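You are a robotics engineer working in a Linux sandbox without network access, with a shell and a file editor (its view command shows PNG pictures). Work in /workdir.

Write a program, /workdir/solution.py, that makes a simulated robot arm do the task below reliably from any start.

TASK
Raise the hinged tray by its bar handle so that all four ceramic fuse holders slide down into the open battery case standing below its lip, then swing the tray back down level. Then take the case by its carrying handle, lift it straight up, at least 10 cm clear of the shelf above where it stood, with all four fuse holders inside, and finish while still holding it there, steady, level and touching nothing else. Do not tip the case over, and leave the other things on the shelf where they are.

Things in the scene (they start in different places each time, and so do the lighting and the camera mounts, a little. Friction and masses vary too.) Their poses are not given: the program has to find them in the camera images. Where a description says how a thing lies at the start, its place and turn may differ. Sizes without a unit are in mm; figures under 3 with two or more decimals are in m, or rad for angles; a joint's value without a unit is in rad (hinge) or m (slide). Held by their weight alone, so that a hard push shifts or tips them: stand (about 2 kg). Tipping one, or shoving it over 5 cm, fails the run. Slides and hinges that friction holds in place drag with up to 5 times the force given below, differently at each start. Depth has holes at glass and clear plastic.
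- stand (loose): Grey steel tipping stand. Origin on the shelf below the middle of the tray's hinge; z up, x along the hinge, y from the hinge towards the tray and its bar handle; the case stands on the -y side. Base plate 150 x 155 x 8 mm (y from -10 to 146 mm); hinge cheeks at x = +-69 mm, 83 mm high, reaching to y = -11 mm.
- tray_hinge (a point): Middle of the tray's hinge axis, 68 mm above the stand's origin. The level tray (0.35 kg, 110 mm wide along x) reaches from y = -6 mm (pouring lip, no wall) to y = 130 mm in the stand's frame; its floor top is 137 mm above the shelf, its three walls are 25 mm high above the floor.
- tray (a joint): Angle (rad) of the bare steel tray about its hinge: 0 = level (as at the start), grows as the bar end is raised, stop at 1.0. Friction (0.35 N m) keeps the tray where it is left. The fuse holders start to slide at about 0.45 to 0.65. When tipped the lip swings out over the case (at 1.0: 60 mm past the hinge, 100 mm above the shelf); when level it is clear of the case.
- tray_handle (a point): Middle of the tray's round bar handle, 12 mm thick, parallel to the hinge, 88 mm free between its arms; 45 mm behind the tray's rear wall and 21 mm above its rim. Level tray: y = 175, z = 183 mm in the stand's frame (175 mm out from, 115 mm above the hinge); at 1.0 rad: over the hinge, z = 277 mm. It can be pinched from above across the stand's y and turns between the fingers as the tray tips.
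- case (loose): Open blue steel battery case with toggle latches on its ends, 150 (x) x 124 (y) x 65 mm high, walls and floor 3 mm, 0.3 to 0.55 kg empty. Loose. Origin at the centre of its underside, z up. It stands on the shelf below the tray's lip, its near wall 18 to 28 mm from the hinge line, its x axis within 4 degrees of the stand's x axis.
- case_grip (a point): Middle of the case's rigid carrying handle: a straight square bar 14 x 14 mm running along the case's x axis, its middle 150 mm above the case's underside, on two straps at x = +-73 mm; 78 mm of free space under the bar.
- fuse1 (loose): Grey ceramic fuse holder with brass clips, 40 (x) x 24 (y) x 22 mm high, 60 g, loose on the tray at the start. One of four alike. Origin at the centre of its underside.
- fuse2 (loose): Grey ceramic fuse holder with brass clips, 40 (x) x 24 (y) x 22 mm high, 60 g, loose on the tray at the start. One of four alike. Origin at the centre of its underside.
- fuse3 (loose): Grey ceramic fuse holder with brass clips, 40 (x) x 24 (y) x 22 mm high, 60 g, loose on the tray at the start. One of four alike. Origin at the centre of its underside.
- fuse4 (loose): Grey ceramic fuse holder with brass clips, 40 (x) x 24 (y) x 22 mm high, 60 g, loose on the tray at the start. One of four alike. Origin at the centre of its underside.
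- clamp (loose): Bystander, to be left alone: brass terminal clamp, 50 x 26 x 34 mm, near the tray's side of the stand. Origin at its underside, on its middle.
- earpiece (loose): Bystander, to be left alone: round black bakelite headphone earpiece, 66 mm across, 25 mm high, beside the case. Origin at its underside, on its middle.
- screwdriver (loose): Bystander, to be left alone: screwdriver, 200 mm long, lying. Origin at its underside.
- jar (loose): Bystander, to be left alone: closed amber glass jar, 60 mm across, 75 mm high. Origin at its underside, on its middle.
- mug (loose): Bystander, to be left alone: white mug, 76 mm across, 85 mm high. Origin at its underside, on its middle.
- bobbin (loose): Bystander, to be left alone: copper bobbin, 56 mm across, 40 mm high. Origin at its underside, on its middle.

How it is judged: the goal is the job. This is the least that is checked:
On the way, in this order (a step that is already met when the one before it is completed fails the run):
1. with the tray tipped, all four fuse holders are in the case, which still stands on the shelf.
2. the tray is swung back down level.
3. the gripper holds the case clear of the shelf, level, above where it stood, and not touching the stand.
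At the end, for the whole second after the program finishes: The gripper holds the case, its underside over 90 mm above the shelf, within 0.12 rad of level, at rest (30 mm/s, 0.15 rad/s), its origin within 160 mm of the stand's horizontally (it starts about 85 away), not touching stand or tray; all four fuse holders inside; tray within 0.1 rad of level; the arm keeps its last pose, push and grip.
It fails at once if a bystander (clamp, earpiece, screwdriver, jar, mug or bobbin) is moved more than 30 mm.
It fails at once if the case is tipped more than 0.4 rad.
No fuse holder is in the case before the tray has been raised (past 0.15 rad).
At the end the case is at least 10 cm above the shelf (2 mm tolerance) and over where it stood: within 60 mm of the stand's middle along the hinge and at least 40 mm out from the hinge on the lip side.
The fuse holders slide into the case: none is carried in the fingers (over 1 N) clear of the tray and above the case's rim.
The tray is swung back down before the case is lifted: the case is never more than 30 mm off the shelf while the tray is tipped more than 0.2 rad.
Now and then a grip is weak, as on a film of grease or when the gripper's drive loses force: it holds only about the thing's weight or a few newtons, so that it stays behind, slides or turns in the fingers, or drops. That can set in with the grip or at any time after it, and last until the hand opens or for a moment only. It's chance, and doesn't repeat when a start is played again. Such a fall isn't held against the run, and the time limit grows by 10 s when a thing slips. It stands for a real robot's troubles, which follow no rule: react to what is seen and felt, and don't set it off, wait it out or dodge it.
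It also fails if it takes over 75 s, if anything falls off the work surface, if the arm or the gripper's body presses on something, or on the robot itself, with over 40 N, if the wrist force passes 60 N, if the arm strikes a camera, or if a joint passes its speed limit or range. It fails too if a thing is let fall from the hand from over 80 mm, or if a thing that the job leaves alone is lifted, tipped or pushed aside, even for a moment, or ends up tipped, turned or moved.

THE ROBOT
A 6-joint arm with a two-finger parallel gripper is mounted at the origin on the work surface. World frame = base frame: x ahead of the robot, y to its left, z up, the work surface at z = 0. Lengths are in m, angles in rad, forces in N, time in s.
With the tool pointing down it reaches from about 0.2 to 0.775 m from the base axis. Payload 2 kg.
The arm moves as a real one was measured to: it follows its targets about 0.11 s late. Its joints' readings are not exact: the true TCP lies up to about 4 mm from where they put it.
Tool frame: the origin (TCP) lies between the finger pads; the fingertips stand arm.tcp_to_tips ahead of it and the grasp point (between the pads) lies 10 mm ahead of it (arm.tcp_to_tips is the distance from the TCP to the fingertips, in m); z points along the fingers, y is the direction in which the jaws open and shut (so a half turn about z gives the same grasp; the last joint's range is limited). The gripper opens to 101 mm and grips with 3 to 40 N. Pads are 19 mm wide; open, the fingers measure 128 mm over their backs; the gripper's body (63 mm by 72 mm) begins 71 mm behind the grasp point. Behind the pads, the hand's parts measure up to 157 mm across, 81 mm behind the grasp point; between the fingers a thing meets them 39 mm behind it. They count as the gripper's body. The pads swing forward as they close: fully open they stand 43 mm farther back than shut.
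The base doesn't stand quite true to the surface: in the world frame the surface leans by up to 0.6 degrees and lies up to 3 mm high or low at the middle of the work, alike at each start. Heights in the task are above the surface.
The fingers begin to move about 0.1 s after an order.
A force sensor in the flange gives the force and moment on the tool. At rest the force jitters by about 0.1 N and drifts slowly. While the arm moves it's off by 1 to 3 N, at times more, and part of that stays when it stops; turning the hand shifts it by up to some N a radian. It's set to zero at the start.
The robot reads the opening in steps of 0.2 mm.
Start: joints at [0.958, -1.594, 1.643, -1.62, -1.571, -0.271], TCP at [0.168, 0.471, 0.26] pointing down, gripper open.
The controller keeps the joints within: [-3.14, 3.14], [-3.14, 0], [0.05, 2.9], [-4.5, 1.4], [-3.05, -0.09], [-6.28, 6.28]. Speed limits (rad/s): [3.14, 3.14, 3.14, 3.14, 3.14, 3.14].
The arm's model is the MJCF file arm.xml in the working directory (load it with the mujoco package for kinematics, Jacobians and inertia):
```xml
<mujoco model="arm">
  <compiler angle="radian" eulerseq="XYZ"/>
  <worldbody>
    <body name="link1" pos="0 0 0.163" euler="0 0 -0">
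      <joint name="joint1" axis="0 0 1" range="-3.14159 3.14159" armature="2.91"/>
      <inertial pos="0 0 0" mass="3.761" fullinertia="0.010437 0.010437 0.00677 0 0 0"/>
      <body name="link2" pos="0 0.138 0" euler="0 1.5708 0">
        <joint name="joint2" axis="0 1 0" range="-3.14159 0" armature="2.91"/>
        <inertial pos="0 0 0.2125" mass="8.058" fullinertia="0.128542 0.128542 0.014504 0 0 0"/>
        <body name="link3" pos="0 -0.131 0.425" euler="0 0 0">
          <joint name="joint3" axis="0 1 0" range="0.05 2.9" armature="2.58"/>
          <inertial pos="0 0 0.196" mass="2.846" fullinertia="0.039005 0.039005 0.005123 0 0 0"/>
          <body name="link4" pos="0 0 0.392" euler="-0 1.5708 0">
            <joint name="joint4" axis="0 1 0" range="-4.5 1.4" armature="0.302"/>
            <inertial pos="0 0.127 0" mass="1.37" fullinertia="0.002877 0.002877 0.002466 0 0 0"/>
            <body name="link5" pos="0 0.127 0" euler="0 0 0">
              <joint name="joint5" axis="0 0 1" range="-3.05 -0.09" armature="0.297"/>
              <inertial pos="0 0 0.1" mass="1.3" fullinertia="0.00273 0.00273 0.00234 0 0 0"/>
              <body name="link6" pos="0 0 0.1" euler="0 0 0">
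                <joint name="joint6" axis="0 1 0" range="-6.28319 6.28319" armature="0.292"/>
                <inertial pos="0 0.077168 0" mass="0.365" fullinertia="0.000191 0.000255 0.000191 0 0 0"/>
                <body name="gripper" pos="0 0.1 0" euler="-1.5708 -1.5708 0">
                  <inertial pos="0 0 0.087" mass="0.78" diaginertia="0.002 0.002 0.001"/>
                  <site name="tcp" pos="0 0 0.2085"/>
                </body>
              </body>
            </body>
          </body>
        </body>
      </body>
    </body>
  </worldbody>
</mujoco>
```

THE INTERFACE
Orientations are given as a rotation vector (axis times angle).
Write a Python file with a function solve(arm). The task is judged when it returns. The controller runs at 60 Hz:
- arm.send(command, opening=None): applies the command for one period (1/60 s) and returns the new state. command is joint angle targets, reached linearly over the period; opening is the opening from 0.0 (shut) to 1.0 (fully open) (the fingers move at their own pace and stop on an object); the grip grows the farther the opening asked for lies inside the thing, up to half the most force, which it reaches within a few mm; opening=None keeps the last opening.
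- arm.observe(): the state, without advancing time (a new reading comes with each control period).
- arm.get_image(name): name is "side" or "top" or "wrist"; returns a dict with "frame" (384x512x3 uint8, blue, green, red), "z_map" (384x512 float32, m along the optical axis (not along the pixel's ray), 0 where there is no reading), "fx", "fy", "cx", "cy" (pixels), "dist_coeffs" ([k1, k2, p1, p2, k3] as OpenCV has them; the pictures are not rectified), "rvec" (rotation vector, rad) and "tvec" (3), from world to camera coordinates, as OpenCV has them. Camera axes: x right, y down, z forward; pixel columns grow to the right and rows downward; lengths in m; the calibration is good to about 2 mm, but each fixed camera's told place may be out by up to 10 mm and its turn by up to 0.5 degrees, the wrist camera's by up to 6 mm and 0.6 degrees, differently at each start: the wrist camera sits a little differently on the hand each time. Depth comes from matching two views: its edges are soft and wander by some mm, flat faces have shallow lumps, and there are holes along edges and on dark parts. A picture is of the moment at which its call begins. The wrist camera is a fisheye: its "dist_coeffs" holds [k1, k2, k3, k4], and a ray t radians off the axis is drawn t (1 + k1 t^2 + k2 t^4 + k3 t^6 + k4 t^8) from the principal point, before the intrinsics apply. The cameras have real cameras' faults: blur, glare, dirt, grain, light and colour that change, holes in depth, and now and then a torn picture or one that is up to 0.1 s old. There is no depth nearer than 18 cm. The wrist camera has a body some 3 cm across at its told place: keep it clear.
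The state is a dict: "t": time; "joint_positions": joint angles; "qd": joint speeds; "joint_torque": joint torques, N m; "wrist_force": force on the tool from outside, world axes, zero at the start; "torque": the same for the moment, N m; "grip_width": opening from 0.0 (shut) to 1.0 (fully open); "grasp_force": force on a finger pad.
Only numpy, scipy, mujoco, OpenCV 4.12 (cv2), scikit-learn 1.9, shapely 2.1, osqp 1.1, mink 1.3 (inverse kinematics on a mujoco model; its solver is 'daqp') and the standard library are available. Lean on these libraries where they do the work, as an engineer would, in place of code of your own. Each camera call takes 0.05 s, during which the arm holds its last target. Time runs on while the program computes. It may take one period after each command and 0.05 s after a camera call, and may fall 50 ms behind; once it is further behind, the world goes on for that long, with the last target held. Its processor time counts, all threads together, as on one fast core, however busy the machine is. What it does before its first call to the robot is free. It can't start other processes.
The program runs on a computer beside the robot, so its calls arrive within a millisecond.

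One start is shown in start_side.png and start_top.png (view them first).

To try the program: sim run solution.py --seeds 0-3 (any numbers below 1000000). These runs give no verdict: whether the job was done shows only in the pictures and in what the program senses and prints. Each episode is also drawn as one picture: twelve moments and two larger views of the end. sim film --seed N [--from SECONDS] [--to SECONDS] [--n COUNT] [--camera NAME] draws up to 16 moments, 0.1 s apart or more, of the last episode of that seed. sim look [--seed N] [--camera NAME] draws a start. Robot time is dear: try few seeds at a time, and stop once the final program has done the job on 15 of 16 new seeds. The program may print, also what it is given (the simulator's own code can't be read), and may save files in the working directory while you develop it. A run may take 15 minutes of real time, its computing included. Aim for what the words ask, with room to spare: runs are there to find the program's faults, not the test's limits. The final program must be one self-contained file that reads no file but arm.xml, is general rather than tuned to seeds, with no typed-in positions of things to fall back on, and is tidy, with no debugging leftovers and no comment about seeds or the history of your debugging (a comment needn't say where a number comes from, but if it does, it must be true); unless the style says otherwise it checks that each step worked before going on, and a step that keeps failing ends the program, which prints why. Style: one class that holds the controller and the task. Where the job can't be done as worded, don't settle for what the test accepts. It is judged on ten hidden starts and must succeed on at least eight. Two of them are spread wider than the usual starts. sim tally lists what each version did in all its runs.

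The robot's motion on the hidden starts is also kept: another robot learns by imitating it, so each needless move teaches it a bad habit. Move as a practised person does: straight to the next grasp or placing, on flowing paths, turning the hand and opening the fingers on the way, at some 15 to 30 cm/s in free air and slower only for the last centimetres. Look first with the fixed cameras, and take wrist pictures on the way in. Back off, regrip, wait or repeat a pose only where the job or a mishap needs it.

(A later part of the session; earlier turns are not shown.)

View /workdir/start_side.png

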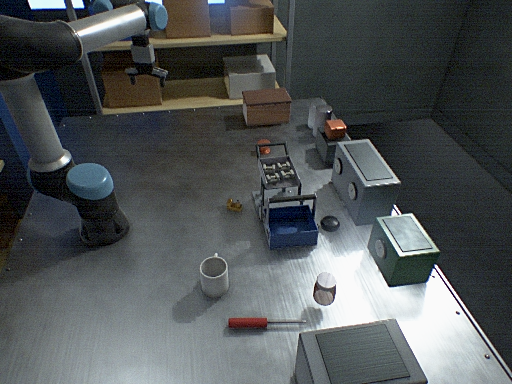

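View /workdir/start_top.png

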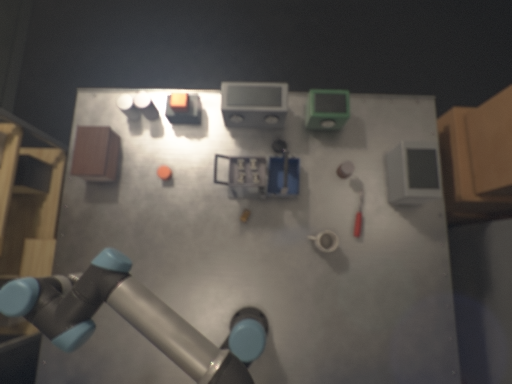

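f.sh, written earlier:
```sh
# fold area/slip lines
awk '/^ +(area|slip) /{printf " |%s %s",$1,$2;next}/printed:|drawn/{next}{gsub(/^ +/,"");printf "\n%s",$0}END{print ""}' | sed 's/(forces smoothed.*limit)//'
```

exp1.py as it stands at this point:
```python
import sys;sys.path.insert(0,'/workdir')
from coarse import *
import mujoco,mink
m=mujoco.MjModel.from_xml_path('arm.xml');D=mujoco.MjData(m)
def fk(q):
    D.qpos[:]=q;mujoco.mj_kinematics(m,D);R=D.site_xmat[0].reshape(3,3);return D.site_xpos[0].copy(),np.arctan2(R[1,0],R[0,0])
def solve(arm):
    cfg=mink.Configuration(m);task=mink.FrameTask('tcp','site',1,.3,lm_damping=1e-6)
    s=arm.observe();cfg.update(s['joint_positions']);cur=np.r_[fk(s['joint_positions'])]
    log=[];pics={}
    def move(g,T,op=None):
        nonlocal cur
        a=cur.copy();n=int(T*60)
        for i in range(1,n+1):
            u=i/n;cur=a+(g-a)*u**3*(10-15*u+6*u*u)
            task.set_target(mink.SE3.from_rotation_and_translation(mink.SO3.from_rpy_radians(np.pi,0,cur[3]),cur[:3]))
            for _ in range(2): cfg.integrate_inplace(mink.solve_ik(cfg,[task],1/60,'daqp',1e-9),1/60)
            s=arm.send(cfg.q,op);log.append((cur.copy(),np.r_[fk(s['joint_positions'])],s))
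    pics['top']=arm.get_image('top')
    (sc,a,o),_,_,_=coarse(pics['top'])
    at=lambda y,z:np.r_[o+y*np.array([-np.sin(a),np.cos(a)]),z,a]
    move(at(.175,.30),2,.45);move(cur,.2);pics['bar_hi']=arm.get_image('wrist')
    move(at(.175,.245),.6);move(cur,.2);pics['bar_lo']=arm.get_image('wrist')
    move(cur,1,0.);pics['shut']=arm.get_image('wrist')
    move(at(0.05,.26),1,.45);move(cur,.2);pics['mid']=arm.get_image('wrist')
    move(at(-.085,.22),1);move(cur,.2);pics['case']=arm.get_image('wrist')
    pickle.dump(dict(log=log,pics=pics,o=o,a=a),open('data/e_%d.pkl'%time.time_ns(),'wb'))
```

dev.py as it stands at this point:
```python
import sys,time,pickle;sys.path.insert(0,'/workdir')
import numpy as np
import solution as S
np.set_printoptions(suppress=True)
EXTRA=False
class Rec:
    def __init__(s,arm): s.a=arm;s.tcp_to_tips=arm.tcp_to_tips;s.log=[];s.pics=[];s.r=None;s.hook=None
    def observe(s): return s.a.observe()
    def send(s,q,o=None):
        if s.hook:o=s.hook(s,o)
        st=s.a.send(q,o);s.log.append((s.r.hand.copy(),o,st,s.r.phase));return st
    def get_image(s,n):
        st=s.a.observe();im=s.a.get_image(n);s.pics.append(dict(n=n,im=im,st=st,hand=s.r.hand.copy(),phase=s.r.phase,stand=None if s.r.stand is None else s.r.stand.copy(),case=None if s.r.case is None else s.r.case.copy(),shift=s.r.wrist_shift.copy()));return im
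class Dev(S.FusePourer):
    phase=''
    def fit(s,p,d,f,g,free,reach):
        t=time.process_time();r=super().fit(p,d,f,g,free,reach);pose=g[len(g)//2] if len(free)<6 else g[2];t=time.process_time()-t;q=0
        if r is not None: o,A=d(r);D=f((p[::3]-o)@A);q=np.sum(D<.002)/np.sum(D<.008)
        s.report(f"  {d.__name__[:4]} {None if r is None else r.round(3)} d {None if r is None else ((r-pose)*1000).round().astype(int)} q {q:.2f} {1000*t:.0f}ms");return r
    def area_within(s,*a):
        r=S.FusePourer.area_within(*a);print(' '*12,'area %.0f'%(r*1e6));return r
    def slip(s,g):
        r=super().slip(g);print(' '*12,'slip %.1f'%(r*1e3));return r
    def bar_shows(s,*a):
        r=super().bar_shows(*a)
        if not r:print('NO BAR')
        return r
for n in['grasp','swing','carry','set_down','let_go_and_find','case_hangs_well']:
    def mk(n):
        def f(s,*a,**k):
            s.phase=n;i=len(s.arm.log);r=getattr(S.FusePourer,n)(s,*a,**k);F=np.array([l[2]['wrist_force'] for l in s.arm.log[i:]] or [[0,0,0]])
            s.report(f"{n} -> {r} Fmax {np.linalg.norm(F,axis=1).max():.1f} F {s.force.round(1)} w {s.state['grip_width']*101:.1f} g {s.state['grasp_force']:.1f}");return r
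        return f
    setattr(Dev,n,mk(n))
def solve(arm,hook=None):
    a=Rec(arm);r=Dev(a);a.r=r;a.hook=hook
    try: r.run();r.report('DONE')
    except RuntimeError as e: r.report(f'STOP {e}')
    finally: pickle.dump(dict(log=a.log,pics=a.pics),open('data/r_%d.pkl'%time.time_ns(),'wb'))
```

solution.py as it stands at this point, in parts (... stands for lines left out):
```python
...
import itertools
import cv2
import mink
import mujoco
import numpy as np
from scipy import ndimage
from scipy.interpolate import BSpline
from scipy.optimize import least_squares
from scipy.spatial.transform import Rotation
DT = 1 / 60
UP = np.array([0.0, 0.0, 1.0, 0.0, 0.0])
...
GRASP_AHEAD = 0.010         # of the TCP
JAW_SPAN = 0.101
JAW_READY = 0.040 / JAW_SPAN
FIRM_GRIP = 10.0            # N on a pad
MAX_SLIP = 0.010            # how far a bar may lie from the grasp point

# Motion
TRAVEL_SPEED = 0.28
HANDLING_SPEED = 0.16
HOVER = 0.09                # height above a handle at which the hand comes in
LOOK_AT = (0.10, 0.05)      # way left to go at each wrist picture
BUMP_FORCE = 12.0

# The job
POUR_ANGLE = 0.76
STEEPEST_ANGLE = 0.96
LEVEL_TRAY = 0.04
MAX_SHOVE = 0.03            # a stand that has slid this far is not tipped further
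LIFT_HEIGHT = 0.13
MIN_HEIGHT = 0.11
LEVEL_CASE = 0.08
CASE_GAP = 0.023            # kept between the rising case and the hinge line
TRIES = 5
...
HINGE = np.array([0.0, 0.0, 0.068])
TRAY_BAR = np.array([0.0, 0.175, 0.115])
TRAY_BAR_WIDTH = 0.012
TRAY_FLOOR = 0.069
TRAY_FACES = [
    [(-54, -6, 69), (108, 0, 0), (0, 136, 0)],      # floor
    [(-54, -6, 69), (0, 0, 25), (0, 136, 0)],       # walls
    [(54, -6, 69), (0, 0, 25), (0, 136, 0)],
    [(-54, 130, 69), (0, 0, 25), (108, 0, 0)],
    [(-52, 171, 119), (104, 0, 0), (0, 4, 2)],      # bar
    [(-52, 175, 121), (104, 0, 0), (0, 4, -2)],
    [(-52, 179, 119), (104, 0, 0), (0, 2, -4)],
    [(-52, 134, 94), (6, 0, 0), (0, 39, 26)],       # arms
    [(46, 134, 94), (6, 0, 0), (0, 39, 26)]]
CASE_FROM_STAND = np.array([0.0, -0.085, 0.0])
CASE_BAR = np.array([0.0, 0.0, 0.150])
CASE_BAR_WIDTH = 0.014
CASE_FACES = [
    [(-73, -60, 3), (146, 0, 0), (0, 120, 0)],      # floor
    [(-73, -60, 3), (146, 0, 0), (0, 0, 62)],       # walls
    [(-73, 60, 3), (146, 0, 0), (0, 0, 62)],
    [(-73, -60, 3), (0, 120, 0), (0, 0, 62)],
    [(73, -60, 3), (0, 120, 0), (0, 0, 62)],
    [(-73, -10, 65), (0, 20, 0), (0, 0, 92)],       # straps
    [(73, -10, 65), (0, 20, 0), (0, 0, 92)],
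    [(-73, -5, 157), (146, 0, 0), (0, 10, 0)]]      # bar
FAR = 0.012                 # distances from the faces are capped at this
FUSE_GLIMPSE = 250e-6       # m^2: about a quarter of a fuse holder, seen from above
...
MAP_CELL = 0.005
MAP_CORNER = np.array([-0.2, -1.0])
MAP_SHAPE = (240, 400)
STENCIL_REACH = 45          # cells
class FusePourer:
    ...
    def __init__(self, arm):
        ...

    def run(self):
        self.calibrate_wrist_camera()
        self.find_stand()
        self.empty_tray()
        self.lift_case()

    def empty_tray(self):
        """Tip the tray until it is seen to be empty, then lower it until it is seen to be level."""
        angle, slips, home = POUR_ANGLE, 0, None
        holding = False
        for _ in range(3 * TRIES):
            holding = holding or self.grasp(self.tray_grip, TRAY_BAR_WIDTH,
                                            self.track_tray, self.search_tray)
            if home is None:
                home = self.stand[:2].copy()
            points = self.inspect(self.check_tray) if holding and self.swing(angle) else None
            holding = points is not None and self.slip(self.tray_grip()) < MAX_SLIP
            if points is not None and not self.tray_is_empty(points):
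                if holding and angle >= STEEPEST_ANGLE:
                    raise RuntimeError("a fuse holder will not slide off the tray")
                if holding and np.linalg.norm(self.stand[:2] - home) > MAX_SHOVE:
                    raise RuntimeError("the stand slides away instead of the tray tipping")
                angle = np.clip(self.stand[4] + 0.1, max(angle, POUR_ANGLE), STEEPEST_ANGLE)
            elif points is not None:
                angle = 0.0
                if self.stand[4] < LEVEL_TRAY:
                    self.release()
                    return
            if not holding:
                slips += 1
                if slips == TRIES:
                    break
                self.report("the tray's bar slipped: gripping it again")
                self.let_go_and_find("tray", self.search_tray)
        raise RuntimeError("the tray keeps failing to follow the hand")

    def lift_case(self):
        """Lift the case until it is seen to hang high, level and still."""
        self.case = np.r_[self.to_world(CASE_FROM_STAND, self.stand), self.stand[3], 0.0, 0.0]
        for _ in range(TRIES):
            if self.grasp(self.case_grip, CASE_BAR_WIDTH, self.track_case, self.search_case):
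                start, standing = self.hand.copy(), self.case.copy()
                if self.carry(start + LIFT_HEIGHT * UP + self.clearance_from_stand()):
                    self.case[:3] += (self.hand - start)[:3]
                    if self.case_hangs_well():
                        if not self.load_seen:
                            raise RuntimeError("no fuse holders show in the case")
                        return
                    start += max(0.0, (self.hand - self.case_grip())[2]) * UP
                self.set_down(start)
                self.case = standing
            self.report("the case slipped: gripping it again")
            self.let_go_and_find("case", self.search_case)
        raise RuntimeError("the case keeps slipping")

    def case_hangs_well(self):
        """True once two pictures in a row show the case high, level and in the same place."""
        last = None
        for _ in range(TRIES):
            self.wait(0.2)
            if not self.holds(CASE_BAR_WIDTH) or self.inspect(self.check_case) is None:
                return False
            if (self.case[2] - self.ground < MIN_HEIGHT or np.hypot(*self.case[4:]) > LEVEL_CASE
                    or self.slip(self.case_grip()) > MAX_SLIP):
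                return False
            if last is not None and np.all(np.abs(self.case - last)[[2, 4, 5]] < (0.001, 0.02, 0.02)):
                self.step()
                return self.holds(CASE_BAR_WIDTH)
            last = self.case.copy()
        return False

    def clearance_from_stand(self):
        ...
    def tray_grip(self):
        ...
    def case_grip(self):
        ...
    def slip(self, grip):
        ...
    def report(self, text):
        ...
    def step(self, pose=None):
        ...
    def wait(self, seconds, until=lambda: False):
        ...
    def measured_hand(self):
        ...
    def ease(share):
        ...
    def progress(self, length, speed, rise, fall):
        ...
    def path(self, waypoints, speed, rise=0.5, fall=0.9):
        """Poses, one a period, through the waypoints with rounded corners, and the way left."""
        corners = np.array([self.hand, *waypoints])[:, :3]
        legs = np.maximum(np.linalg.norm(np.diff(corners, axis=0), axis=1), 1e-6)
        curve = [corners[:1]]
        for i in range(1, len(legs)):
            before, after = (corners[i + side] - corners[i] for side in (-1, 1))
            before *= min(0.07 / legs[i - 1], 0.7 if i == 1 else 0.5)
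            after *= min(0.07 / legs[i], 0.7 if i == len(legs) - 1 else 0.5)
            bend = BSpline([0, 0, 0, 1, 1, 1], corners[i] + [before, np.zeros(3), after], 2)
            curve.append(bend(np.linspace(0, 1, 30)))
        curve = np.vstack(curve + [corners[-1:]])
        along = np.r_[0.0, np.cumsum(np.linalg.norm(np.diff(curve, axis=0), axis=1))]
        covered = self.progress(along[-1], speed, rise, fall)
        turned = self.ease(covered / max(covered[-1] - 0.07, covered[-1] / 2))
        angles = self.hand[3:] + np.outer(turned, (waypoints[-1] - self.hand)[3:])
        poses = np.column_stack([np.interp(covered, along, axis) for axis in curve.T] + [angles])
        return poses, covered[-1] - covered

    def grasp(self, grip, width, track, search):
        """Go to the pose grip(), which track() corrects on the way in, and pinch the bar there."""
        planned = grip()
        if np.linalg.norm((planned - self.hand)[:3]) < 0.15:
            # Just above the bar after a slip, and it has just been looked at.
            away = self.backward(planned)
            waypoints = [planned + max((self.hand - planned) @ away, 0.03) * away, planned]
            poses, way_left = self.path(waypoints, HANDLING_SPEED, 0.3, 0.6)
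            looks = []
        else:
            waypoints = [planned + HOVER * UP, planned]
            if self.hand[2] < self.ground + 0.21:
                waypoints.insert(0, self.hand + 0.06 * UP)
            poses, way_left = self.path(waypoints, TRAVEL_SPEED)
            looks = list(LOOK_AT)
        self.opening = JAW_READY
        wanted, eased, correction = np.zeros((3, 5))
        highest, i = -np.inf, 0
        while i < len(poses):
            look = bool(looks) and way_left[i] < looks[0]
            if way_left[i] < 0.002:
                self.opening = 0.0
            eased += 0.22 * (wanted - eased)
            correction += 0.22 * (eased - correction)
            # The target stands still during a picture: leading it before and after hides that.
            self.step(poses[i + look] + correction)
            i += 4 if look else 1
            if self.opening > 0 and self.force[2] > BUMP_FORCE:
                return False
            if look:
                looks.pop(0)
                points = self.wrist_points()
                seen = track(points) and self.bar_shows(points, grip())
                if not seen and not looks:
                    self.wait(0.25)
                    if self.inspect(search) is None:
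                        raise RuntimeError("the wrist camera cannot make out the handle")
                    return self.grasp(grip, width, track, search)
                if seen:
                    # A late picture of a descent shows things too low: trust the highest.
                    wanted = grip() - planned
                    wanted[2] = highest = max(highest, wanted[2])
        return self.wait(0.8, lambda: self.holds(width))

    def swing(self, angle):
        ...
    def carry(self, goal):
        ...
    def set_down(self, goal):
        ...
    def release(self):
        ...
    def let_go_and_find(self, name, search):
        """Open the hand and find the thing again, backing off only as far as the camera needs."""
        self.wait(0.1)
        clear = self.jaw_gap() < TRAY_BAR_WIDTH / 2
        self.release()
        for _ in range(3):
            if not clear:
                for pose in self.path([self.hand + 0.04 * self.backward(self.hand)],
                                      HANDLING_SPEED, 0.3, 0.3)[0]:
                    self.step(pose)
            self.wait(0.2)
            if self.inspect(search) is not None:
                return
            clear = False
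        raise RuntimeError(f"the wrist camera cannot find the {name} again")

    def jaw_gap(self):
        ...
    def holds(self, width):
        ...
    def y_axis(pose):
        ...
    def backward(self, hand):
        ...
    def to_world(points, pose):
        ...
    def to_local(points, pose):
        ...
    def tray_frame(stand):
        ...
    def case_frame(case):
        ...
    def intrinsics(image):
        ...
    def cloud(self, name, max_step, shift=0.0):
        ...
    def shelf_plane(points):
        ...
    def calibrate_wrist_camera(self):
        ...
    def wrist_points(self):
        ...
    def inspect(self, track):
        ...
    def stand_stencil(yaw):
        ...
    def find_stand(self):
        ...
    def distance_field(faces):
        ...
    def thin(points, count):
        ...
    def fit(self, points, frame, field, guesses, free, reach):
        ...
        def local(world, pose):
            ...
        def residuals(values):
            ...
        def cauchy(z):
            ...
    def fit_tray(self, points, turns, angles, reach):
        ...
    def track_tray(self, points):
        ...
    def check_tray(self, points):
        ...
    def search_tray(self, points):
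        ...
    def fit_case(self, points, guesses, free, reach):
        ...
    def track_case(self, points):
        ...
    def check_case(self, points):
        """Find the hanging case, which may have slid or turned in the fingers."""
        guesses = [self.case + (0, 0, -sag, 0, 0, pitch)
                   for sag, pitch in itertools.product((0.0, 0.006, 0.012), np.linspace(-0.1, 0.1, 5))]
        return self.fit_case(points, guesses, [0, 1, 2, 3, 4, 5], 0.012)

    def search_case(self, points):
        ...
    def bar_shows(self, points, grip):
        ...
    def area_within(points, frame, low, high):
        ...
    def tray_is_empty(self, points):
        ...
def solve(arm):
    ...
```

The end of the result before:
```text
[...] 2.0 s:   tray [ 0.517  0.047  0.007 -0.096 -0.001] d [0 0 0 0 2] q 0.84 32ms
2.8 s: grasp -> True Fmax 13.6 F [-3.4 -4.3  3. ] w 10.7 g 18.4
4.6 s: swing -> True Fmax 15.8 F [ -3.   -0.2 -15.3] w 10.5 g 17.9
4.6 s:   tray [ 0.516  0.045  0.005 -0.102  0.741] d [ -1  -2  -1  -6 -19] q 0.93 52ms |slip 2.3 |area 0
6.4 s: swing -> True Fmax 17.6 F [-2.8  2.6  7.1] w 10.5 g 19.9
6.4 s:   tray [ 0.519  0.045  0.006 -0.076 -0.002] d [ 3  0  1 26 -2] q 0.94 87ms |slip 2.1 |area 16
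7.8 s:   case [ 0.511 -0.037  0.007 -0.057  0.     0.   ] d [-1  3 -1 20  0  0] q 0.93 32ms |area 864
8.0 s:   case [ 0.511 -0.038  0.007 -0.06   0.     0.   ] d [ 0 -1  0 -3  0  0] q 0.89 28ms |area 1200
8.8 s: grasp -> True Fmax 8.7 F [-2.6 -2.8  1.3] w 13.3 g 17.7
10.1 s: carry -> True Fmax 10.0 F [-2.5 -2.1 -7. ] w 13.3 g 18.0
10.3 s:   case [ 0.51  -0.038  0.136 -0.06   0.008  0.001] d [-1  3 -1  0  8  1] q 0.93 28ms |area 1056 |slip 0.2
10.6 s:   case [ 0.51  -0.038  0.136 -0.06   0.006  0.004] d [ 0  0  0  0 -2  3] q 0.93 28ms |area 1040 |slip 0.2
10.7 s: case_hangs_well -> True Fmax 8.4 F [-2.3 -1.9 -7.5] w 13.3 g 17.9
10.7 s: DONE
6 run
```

```bash
cd /workdir; cat > inj.py <<'E'
import sys;sys.path.insert(0,'/workdir')
import dev,numpy as np,solution as S
def make(cond,dur,gap):
    def solve(arm):
        T={}
        class A:
            tcp_to_tips=arm.tcp_to_tips;observe=staticmethod(arm.observe);get_image=staticmethod(arm.get_image)
            def send(s,q,o):
                st=arm.send(q,o)
                if 't' in T and st['t']<T['t']+dur+.15 and T['r'].opening==0: st=dict(st,grip_width=T['w'],grasp_force=18.)
                return st
        def hook(a,o):
            r=a.r;t=r.state['t']
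            if 't' not in T and cond(r): T.update(t=t,w=r.state['grip_width'],r=r);r.report('INJECT')
            return gap/101 if 't' in T and t<T['t']+dur and o==0 else o
        dev.solve(A(),hook)
    return solve
E
mk(){ printf "import sys;sys.path.insert(0,'/workdir')\nfrom inj import *\n$2\n" > $1.py; }
mk i1 "solve=make(lambda r:r.phase=='swing',.6,13.5)"
mk i2 "solve=make(lambda r:r.phase=='swing' and r.stand[4]>.3,.3,13.5)"
mk i3 "solve=make(lambda r:r.phase=='swing' and r.state['t']>5 and r.stand[4]<.6,.9,13.5)"
mk i4 "solve=make(lambda r:r.phase=='carry' and r.hand[2]>.195,.2,16)"
mk i5 "S.POUR_ANGLE=.3\nf=dev.Dev.find_stand\ndef g(s): f(s);s.half_turn+=np.pi\ndev.Dev.find_stand=g\nsolve=dev.solve"
rm data/r_*; for i in 1 2 3 4 5; do echo "== i$i"; sim run i$i.py --seeds $((9+i)) | sh f.sh; done
```

```text
== i1

seed 10: ran (14.69 s, 0.07 s of it while the program computed)
peaks : {'wrist_N': 12.97, 'joint_speed': 0.55}
2.0 s:   tray [ 0.587  0.031  0.    -0.014  0.002] d [  2  -4   0 -14   2] q 0.86 40ms
2.2 s:   tray [ 0.588  0.031  0.    -0.014  0.001] d [ 1  0  0 -1 -1] q 0.82 32ms
2.9 s: grasp -> True Fmax 12.7 F [1.  3.  1.8] w 10.9 g 17.8
2.9 s: INJECT
3.7 s: swing -> False Fmax 7.9 F [1.5 1.3 0.9] w 8.5 g 0.0
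3.7 s: the tray's bar slipped: gripping it again
4.3 s:   tray [ 0.587  0.019  0.    -0.003 -0.002] d [  -1  -13    0   12 -502] q 0.85 280ms
4.3 s: let_go_and_find -> None Fmax 4.3 F [1.3 1.6 0.2] w 40.1 g 0.0
5.6 s: grasp -> True Fmax 12.7 F [0.5 3.3 1.8] w 10.9 g 17.8
7.4 s: swing -> True Fmax 11.9 F [  1.3   2.6 -10.8] w 10.9 g 17.9
7.4 s:   tray [ 0.589  0.009  0.    -0.003  0.715] d [  2  -9   0   0 -45] q 0.96 48ms |slip 1.1 |area 48
9.1 s: swing -> True Fmax 15.2 F [3.2 2.9 5.7] w 10.9 g 19.5
9.1 s:   tray [0.59  0.01  0.    0.007 0.006] d [ 2  1  0 10  6] q 0.96 44ms |slip 0.9 |area 16
10.6 s:   case [ 0.585 -0.066  0.001 -0.003  0.     0.   ] d [ -6   8   0 -10   0   0] q 0.92 32ms |area 912
10.8 s:   case [ 0.585 -0.067  0.001 -0.004  0.     0.   ] d [ 0 -1  0 -1  0  0] q 0.93 28ms |area 1648
11.5 s: grasp -> True Fmax 5.7 F [1.  0.4 0.5] w 13.5 g 18.3
12.9 s: carry -> True Fmax 9.2 F [ 1.2  0.7 -6.3] w 13.5 g 18.0
13.1 s:   case [ 0.585 -0.074  0.13  -0.003  0.006  0.001] d [ 0  1 -1  1  6  1] q 0.95 28ms |area 1584 |slip 0.0
13.3 s:   case [ 0.585 -0.074  0.13  -0.001  0.009  0.003] d [0 0 0 3 3 3] q 0.96 24ms |area 1648 |slip 0.0
13.4 s: case_hangs_well -> True Fmax 7.3 F [ 1.   1.2 -6.7] w 13.5 g 17.9
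13.4 s: DONE
1 run
== i2

seed 11: ran (12.15 s)
peaks : {'wrist_N': 17.53, 'joint_speed': 0.3}
2.0 s:   tray [ 0.487 -0.07   0.002 -0.224 -0.002] d [  7  -5   1 -14  -2] q 0.83 28ms
2.2 s:   tray [ 0.487 -0.07   0.001 -0.224  0.001] d [0 1 0 0 3] q 0.86 28ms
3.0 s: grasp -> True Fmax 15.4 F [-0.5  5.   5. ] w 10.9 g 18.0
3.6 s: INJECT
4.8 s: swing -> True Fmax 12.2 F [-1.6  3.5 -2.1] w 10.7 g 19.0
4.8 s:   tray [ 0.485 -0.074 -0.    -0.225  0.732] d [ -2  -5   0  -1 -28] q 0.95 44ms |slip 3.0 |area 0
6.6 s: swing -> True Fmax 18.5 F [-6.2 -2.4 15.8] w 10.7 g 21.2
6.6 s:   tray [ 0.487 -0.076  0.002 -0.213 -0.005] d [ 1 -1  1 13 -5] q 0.94 76ms |slip 3.1 |area 0
8.0 s:   case [ 0.462 -0.151  0.002 -0.256  0.     0.   ] d [ -7   8  -1 -44   0   0] q 0.89 32ms |area 96
8.2 s:   case [ 0.462 -0.151  0.002 -0.261  0.     0.   ] d [ 0  0  0 -5  0  0] q 0.87 32ms |area 1376
9.0 s: grasp -> True Fmax 9.7 F [-0.8  2.   1.4] w 13.5 g 17.6
10.3 s: carry -> True Fmax 7.7 F [-0.6  1.4 -5.1] w 13.3 g 17.8
10.5 s:   case [ 0.46  -0.16   0.131 -0.256  0.012  0.005] d [ 0  1 -1  5 12  5] q 0.93 28ms |area 1440 |slip 0.2
10.8 s:   case [ 0.459 -0.159  0.131 -0.256  0.011  0.004] d [ 0  0  0  1 -1 -1] q 0.92 32ms |area 1424 |slip 0.1
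10.8 s: case_hangs_well -> True Fmax 6.7 F [-0.9  1.8 -6.1] w 13.3 g 17.8
10.8 s: DONE
1 run
== i3

seed 12: ran (14.11 s, 0.06 s of it while the program computed)
peaks : {'wrist_N': 26.73, 'joint_speed': 0.31}
1.4 s:   tray [ 0.512  0.166  0.008  0.168 -0.002] d [ 7 -4  0 63 -2] q 0.84 36ms
1.7 s:   tray [ 0.512  0.166  0.008  0.161 -0.003] d [ 0  0  0 -7 -1] q 0.83 40ms
2.4 s: grasp -> True Fmax 11.6 F [-0.8 -2.7  5. ] w 10.7 g 18.6
4.2 s: swing -> True Fmax 18.0 F [ -0.7   1.8 -17.6] w 10.5 g 18.2
4.2 s:   tray [0.511 0.162 0.007 0.16  0.735] d [ -1  -4  -1  -1 -25] q 0.94 104ms |slip 2.0 |area 0
5.0 s: INJECT
6.0 s: swing -> True Fmax 29.2 F [-0.3 -1.2  3. ] w 10.5 g 18.0
6.0 s:   tray [0.512 0.169 0.007 0.163 0.069] d [ 0  7  0  3 69] q 0.97 68ms |slip 10.3 |area 0
6.0 s: the tray's bar slipped: gripping it again
7.1 s:   tray [0.512 0.17  0.008 0.168 0.065] d [   0    0    0    5 -435] q 0.93 288ms
7.1 s: let_go_and_find -> None Fmax 3.4 F [0.5 1.9 0.3] w 40.1 g 0.0
8.0 s: grasp -> True Fmax 6.8 F [-0.1 -1.   1.1] w 10.5 g 19.4
8.5 s: swing -> True Fmax 5.7 F [-0.7  1.1  4.2] w 10.5 g 19.5
8.5 s:   tray [ 0.512  0.17   0.008  0.181 -0.001] d [ 0  1  0 13 -1] q 0.95 52ms |slip 0.7 |area 0
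10.0 s:   case [0.524 0.071 0.008 0.112 0.    0.   ] d [ -4 -16  -1 -69   0   0] q 0.89 32ms |area 1952
10.2 s:   case [0.525 0.07  0.008 0.115 0.    0.   ] d [1 0 0 3 0 0] q 0.84 56ms |area 1664
10.9 s: grasp -> True Fmax 7.4 F [-0.7 -1.4  2.3] w 13.3 g 17.7
12.3 s: carry -> True Fmax 9.0 F [-0.7  1.2 -6.2] w 13.1 g 17.9
12.5 s:   case [0.525 0.074 0.137 0.121 0.008 0.   ] d [ 0  4 -1  6  8  0] q 0.90 36ms |area 2480 |slip 0.2
12.7 s:   case [0.524 0.074 0.137 0.115 0.012 0.002] d [ 0  0  0 -5  5  2] q 0.90 32ms |area 2416 |slip 0.1
12.8 s: case_hangs_well -> True Fmax 7.5 F [-0.9  1.6 -6.8] w 13.1 g 17.9
12.8 s: DONE
1 run
== i4

seed 13: ran (17.03 s)
peaks : {'wrist_N': 21.34, 'joint_speed': 0.32}
2.1 s:   tray [ 0.59   0.119  0.006 -0.333 -0.   ] d [ -5 -16   1  86   0] q 0.87 36ms
2.3 s:   tray [ 0.59   0.119  0.007 -0.336 -0.   ] d [ 0  0  0 -3  0] q 0.84 28ms
3.1 s: grasp -> True Fmax 9.2 F [3.5 3.5 1.5] w 10.7 g 18.2
4.9 s: swing -> True Fmax 13.1 F [  3.3   0.8 -12.5] w 10.5 g 18.0
4.9 s:   tray [ 0.587  0.114  0.005 -0.344  0.728] d [ -3  -5   0  -9 -32] q 0.95 48ms |slip 2.2 |area 0
6.7 s: swing -> True Fmax 25.4 F [5.3 8.6 8.1] w 10.5 g 19.9
6.7 s:   tray [ 0.59   0.115  0.006 -0.32   0.003] d [ 3  1  0 25  3] q 0.96 48ms |slip 1.7 |area 0
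8.1 s:   case [ 0.554  0.044  0.006 -0.393  0.     0.   ] d [ -9  10   0 -73   0   0] q 0.90 32ms |area 1792
8.3 s:   case [ 0.555  0.044  0.006 -0.403  0.     0.   ] d [  1   0   0 -10   0   0] q 0.88 40ms |area 2128
9.1 s: grasp -> True Fmax 6.0 F [3.2 1.  1.3] w 13.3 g 17.8
9.5 s: carry -> False Fmax 7.3 F [ 3.6  1.9 -3.5] w 10.3 g 0.0
9.6 s: set_down -> None Fmax 5.6 F [3.5 2.4 0.9] w 0.0 g 0.0
9.6 s: the case slipped: gripping it again
10.2 s:   case [ 0.555  0.044  0.006 -0.4    0.     0.   ] d [0 0 0 3 0 0] q 0.86 136ms |area 2080
10.2 s: let_go_and_find -> None Fmax 4.7 F [3.9 2.1 0.4] w 40.1 g 0.0
11.1 s: grasp -> True Fmax 5.2 F [3.1 1.6 1.1] w 13.3 g 17.7
11.6 s: INJECT
11.9 s: carry -> False Fmax 9.6 F [ 3.9  2.3 -0.7] w 10.9 g 0.0
12.0 s: set_down -> None Fmax 5.5 F [3.7 1.8 0.2] w 0.2 g 0.0
12.0 s: the case slipped: gripping it again
12.6 s:   case [ 0.545  0.042  0.006 -0.458  0.     0.   ] d [-10  -2   0 -57   0   0] q 0.92 136ms |area 2736
12.6 s: let_go_and_find -> None Fmax 5.0 F [ 3.1  2.4 -0.1] w 40.1 g 0.0
13.8 s: grasp -> True Fmax 6.0 F [3.4 1.  0.8] w 13.3 g 17.6
15.2 s: carry -> True Fmax 12.5 F [ 3.4  2.2 -6.3] w 12.5 g 27.7
15.4 s:   case [ 0.543  0.032  0.129 -0.452  0.005  0.   ] d [ 1  1 -7  6  5  0] q 0.94 28ms |area 2784 |slip 6.7
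15.7 s:   case [ 0.543  0.032  0.128 -0.453  0.008  0.002] d [ 0  0  0 -1  3  1] q 0.92 24ms |area 2672 |slip 6.8
15.7 s: case_hangs_well -> True Fmax 8.5 F [ 3.9  2.6 -6.7] w 12.5 g 27.7
15.7 s: DONE
1 run
== i5

seed 14: ran (11.88 s)
peaks : {'wrist_N': 12.08, 'joint_speed': 0.79}
2.0 s:   tray [ 0.513 -0.104  0.005  0.214 -0.002] d [-7 -9  0  4 -2] q 0.82 32ms
2.2 s:   tray [ 0.513 -0.104  0.004  0.213  0.   ] d [ 0 -1  0 -1  2] q 0.85 24ms
3.0 s: grasp -> True Fmax 8.8 F [-1.4  2.7  2.2] w 10.9 g 17.6
4.2 s: swing -> True Fmax 9.7 F [-0.2  3.9 -5.9] w 10.7 g 17.7
4.2 s:   tray [ 0.514 -0.105  0.004  0.217  0.294] d [ 1 -1  0  4 -6] q 0.90 88ms |slip 0.9 |area 1968
5.0 s: swing -> True Fmax 8.7 F [ 0.3  4.1 -5.8] w 10.7 g 17.6
5.0 s:   tray [ 0.514 -0.106  0.003  0.215  0.393] d [ 0  0 -1 -1  0] q 0.95 56ms |slip 1.4 |area 0
6.3 s: swing -> True Fmax 11.9 F [-1.2  0.4 10.1] w 10.7 g 19.5
6.3 s:   tray [ 0.514 -0.106  0.004  0.213  0.001] d [ 0  0  1 -2  1] q 0.94 40ms |slip 1.2 |area 0
7.8 s:   case [ 0.536 -0.185  0.005  0.246  0.     0.   ] d [ 5  4  0 33  0  0] q 0.91 28ms |area 1088
8.0 s:   case [ 0.537 -0.186  0.005  0.247  0.     0.   ] d [ 0 -1  0  1  0  0] q 0.93 48ms |area 1632
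8.7 s: grasp -> True Fmax 5.3 F [0.4 0.4 0.4] w 13.3 g 17.7
10.1 s: carry -> True Fmax 9.7 F [ 0.8  0.9 -7.4] w 13.3 g 18.0
10.3 s:   case [ 0.538 -0.19   0.134  0.248  0.003  0.   ] d [ 0  0 -1  1  3  0] q 0.93 28ms |area 1872 |slip 0.2
10.5 s:   case [ 0.538 -0.19   0.134  0.25   0.004 -0.001] d [ 0  0  0  2  1 -1] q 0.94 24ms |area 1856 |slip 0.1
10.6 s: case_hangs_well -> True Fmax 7.6 F [ 0.8  0.1 -7.2] w 13.3 g 18.0
10.6 s: DONE
1 run
```

```bash
cd /workdir; python - <<'E'
s=open('solution.py').read()
def sub(a,b):
    global s
    assert s.count(a)==1,a
    s=s.replace(a,b)
def between(a,b,new):
    global s
    i=s.index(a);j=s.index(b,i);s=s[:i]+new+s[j:]
between("    def empty_tray","    def case_hangs_well",'''    def empty_tray(self):
        """Tip the tray until it is seen to be empty, then lower it until it is seen to be level."""
        holding = self.reach(self.tray_grip, self.track_tray, self.search_tray, TRAY_BAR_WIDTH)
        home, angle, slips = self.stand[:2].copy(), POUR_ANGLE, 0
        for _ in range(2 * TRIES):
            points = self.inspect(self.check_tray) if holding and self.swing(angle) else None
            holding = points is not None and self.slip(self.tray_grip()) < MAX_SLIP
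            if not holding:
                slips += 1
                if slips == TRIES:
                    raise RuntimeError("the tray's bar keeps slipping")
                self.report("no firm hold on the tray's bar: letting go to look again")
                points = self.let_go_and_find("tray", self.search_tray)

            if self.tray_is_empty(points) and (angle == 0.0 or self.stand[4] > TIPPED_TRAY):
                angle = 0.0
                if self.stand[4] < LEVEL_TRAY:
                    self.release()
                    return
            elif holding and angle == STEEPEST_ANGLE:
                raise RuntimeError("a fuse holder will not slide off the tray")
            elif holding and np.linalg.norm(self.stand[:2] - home) > MAX_SHOVE:
                raise RuntimeError("the stand slides away instead of the tray tipping")
            else:
                angle = np.clip(self.stand[4] + 0.1, max(angle, POUR_ANGLE), STEEPEST_ANGLE)
            holding = holding or self.regrip(self.tray_grip(), TRAY_BAR_WIDTH)
        raise RuntimeError("the tray does not end up empty and level")

    def lift_case(self):
        """Lift the case until it is seen to hang high, level and still."""
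        self.case = np.r_[self.to_world(CASE_FROM_STAND, self.stand), self.stand[3], 0.0, 0.0]
        holding = self.reach(self.case_grip, self.track_case, self.search_case, CASE_BAR_WIDTH)
        for tries_left in reversed(range(TRIES)):
            if holding and self.try_lift():
                break
            if not tries_left:
                raise RuntimeError("the case keeps slipping")
            self.report("no firm hold on the case: letting go to look again")
            self.let_go_and_find("case", self.search_case)
            holding = self.regrip(self.case_grip(), CASE_BAR_WIDTH)
        if not self.load_seen:
            raise RuntimeError("no fuse holders show in the case")

    def try_lift(self):
        """Lift the gripped case. If it does not hang well, put it back and return False."""
        start, standing = self.hand.copy(), self.case.copy()
        if self.carry(start + LIFT_HEIGHT * UP + self.clearance_from_stand()):
            self.case[:3] += (self.hand - start)[:3]
            if self.case_hangs_well():
                return True
            start += max(0.0, (self.hand - self.case_grip())[2]) * UP
        self.set_down(start)
        self.case = standing
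        return False

''')
sub("LEVEL_TRAY = 0.04","TIPPED_TRAY = 0.3           # no fuse holder has left a tray that stayed below this angle\nLEVEL_TRAY = 0.04")
sub("HOVER = 0.09 ","TURN_RATES = np.array([2.4, 0.9])       # of the hand's yaw and lean, at most\nHOVER = 0.09 ")
between("        covered = self.progress(along[-1]","        poses = np.column",'''        turn = (waypoints[-1] - self.hand)[3:]
        turn_way = max(along[-1] - 0.07, 0.7 * along[-1], 1e-3)
        speed /= max(1.0, np.max(speed * np.abs(turn) * np.pi / 2 / turn_way / TURN_RATES))
        covered = self.progress(along[-1], speed, rise, fall)
        angles = self.hand[3:] + np.outer(self.ease(covered / turn_way), turn)
''')
between("    def grasp(","    def swing",'''    def reach(self, grip, track, search, width):
        """Go to the pose grip(), which track() corrects on the way in, and pinch the bar there."""
        planned = grip()
        waypoints = [planned + HOVER * UP, planned]
        if self.hand[2] < self.ground + CLEAR_HEIGHT:
            waypoints.insert(0, self.hand + 0.06 * UP)
        poses, way_left = self.path(waypoints, TRAVEL_SPEED)
        self.opening = JAW_READY
        wanted, eased, correction = np.zeros((3, 5))
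        looks, highest, i = list(LOOK_AT), -np.inf, 0
        while i < len(poses):
            look = bool(looks) and way_left[i] < looks[0]
            eased += 0.22 * (wanted - eased)
            correction += 0.22 * (eased - correction)
            # The target stands still during a picture: leading it before and after hides that.
            if not self.close_in(poses[i + 1 if look else i] + correction, way_left[i]):
                return False
            i += 4 if look else 1
            if look:
                looks.pop(0)
                points = self.wrist_points()
                if track(points) and self.bar_shows(points, grip()):
                    # A late picture of a descent shows things too low: trust the highest.
                    wanted = grip() - planned
                    wanted[2] = highest = max(highest, wanted[2])
                elif not looks:
                    self.wait(0.25)
                    if self.inspect(track) is None and self.inspect(search) is None:
                        raise RuntimeError("the wrist camera cannot make out the handle")
                    return self.regrip(grip(), width)
        return self.wait(0.8, lambda: self.holds(width))

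    def regrip(self, grip, width):
        """Pinch a bar that has just been seen from close above it."""
        away = self.backward(grip)
        above = grip + max((self.hand - grip) @ away, 0.03) * away
        for pose, way_left in zip(*self.path([above, grip], HANDLING_SPEED, 0.3, 0.6)):
            if not self.close_in(pose, way_left):
                return False
        return self.wait(0.8, lambda: self.holds(width))

    def close_in(self, pose, way_left):
        """A step towards a bar, closing the fingers at the very end. False if they bump."""
        if way_left < 0.002:
            self.opening = 0.0
        self.step(pose)
        return self.opening == 0.0 or self.force[2] < BUMP_FORCE

''')
sub("LOOK_AT = (","CLEAR_HEIGHT = 0.22         # above this the fingertips pass over the level tray's bar\nLOOK_AT = (")
sub('''        """Open the hand and find the thing again, backing off only as far as the camera needs."""''','''        """Open the hand and find the thing, backing off only if needed. Returns the points seen."""''')
sub('''            if self.inspect(search) is not None:
                return
            clear''','''            points = self.inspect(search)
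            if points is not None:
                return points
            clear''')
sub('''        guesses = [self.case + (0, 0, -sag, 0, 0, pitch)
                   for sag, pitch in itertools.product((0.0, 0.006, 0.012), np.linspace(-0.1, 0.1, 5))]''','''        guesses = [self.case + (0, 0, -sag, 0, 0, pitch)
                   for sag in (0.0, 0.006, 0.012) for pitch in np.linspace(-0.1, 0.1, 5)]''')
sub('''            if last is not None and np.all(np.abs(self.case - last)[[2, 4, 5]] < (0.001, 0.02, 0.02)):
''','''            if (last is not None and abs(self.case[2] - last[2]) < 0.001
                    and np.hypot(*(self.case - last)[4:]) < 0.02):
''')
open('solution.py','w').write(s)
E
sed -i "s/'grasp','swing'/'reach','regrip','swing'/; s/-> {r} Fmax/-> {r if not isinstance(r,np.ndarray) else len(r)} Fmax/" dev.py
awk 'length>100' solution.py
cat > kin.py <<'E'
import numpy as np,itertools,solution as S
q0=np.array([0.958,-1.594,1.643,-1.62,-1.571,-0.271])
class A:
    tcp_to_tips=.025
    def observe(s): return dict(t=0,joint_positions=q0,wrist_force=np.zeros(3),grip_width=.12,grasp_force=18)
    def send(s,q,o):
        s.Q.append(q.copy());st=dict(s.observe(),joint_positions=q.copy());r.state=st;s.E.append(np.linalg.norm((r.measured_hand()-r.hand)[:3]));return st
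a=A();r=S.FusePourer(a);r.wrist_points=lambda:None;r.bar_shows=lambda*x:True;n=0;W=[]
for x,y,yaw in itertools.product([.36,.5,.62,.68],[-.2,0.05,.27],np.radians([-65,-40,0,35,60])):
    r.state=a.observe();r.target.update(q0);r.hand=r.measured_hand();a.Q=[];a.E=[]
    r.stand=np.array([x,y,0,yaw,0]);r.half_turn=np.pi*round((np.arctan2(y,x)-yaw)/np.pi);r.case=np.r_[r.to_world(S.CASE_FROM_STAND,r.stand),yaw,0,0]
    R=max(np.hypot(*r.tray_grip()[:2]),np.hypot(*r.case_grip()[:2]))
    if R>.79: continue
    T=lambda p:True
    r.reach(r.tray_grip,T,T,.012);n1=len(a.Q);r.swing(.86);r.swing(0);n2=len(a.Q);r.reach(r.case_grip,T,T,.014);r.carry(r.hand+.13*S.UP)
    Q=np.array(a.Q);v=np.abs(Q[6:]-Q[:-6]).max()*10;E=np.array(a.E)*1e3;n+=1
    if v>2 or E[n1-30:n2].max()>1 or E.max()>4 or E[-1]>1: print(x,y,round(np.degrees(yaw)),'R %.2f'%R,'v %.1f'%v,'err reach %.1f swing %.1f case %.1f end %.1f'%(E[:n1].max(),E[n1-30:n2].max(),E[n2:].max(),E[-1]),'elbow %.2f..%.2f'%(Q[:,2].min(),Q[:,2].max()),r.half_turn)
print(n)
E
OMP_NUM_THREADS=1 python kin.py
```

```text
0.36 0.05 -65 R 0.53 v 2.2 err reach 0.1 swing 0.1 case 0.3 end 0.0 elbow 1.56..2.35 0.0
0.36 0.27 -40 R 0.62 v 2.0 err reach 0.1 swing 0.0 case 0.2 end 0.0 elbow 1.32..2.41 0.0
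0.36 0.27 0 R 0.57 v 2.0 err reach 0.1 swing 0.1 case 0.2 end 0.0 elbow 1.47..2.08 0.0
0.62 -0.2 35 R 0.72 v 2.5 err reach 0.2 swing 25.6 case 0.2 end 0.0 elbow 0.05..1.83 0.0
0.62 -0.2 60 R 0.73 v 2.5 err reach 0.2 swing 46.6 case 0.2 end 0.0 elbow 0.05..2.04 0.0
0.62 0.05 60 R 0.69 v 2.5 err reach 0.2 swing 10.3 case 0.1 end 0.0 elbow 0.05..1.86 0.0
0.62 0.27 60 R 0.73 v 2.5 err reach 0.1 swing 11.4 case 0.1 end 0.0 elbow 0.05..1.64 0.0
0.68 -0.2 35 R 0.78 v 2.5 err reach 0.1 swing 49.7 case 0.3 end 0.0 elbow 0.05..1.79 0.0
0.68 0.05 35 R 0.73 v 2.5 err reach 0.1 swing 4.9 case 0.1 end 0.0 elbow 0.05..1.67 0.0
0.68 0.05 60 R 0.75 v 2.5 err reach 0.2 swing 42.2 case 0.2 end 0.0 elbow 0.05..1.85 0.0
0.68 0.27 60 R 0.79 v 2.5 err reach 0.1 swing 39.8 case 0.2 end 0.0 elbow 0.05..1.64 0.0
50
```

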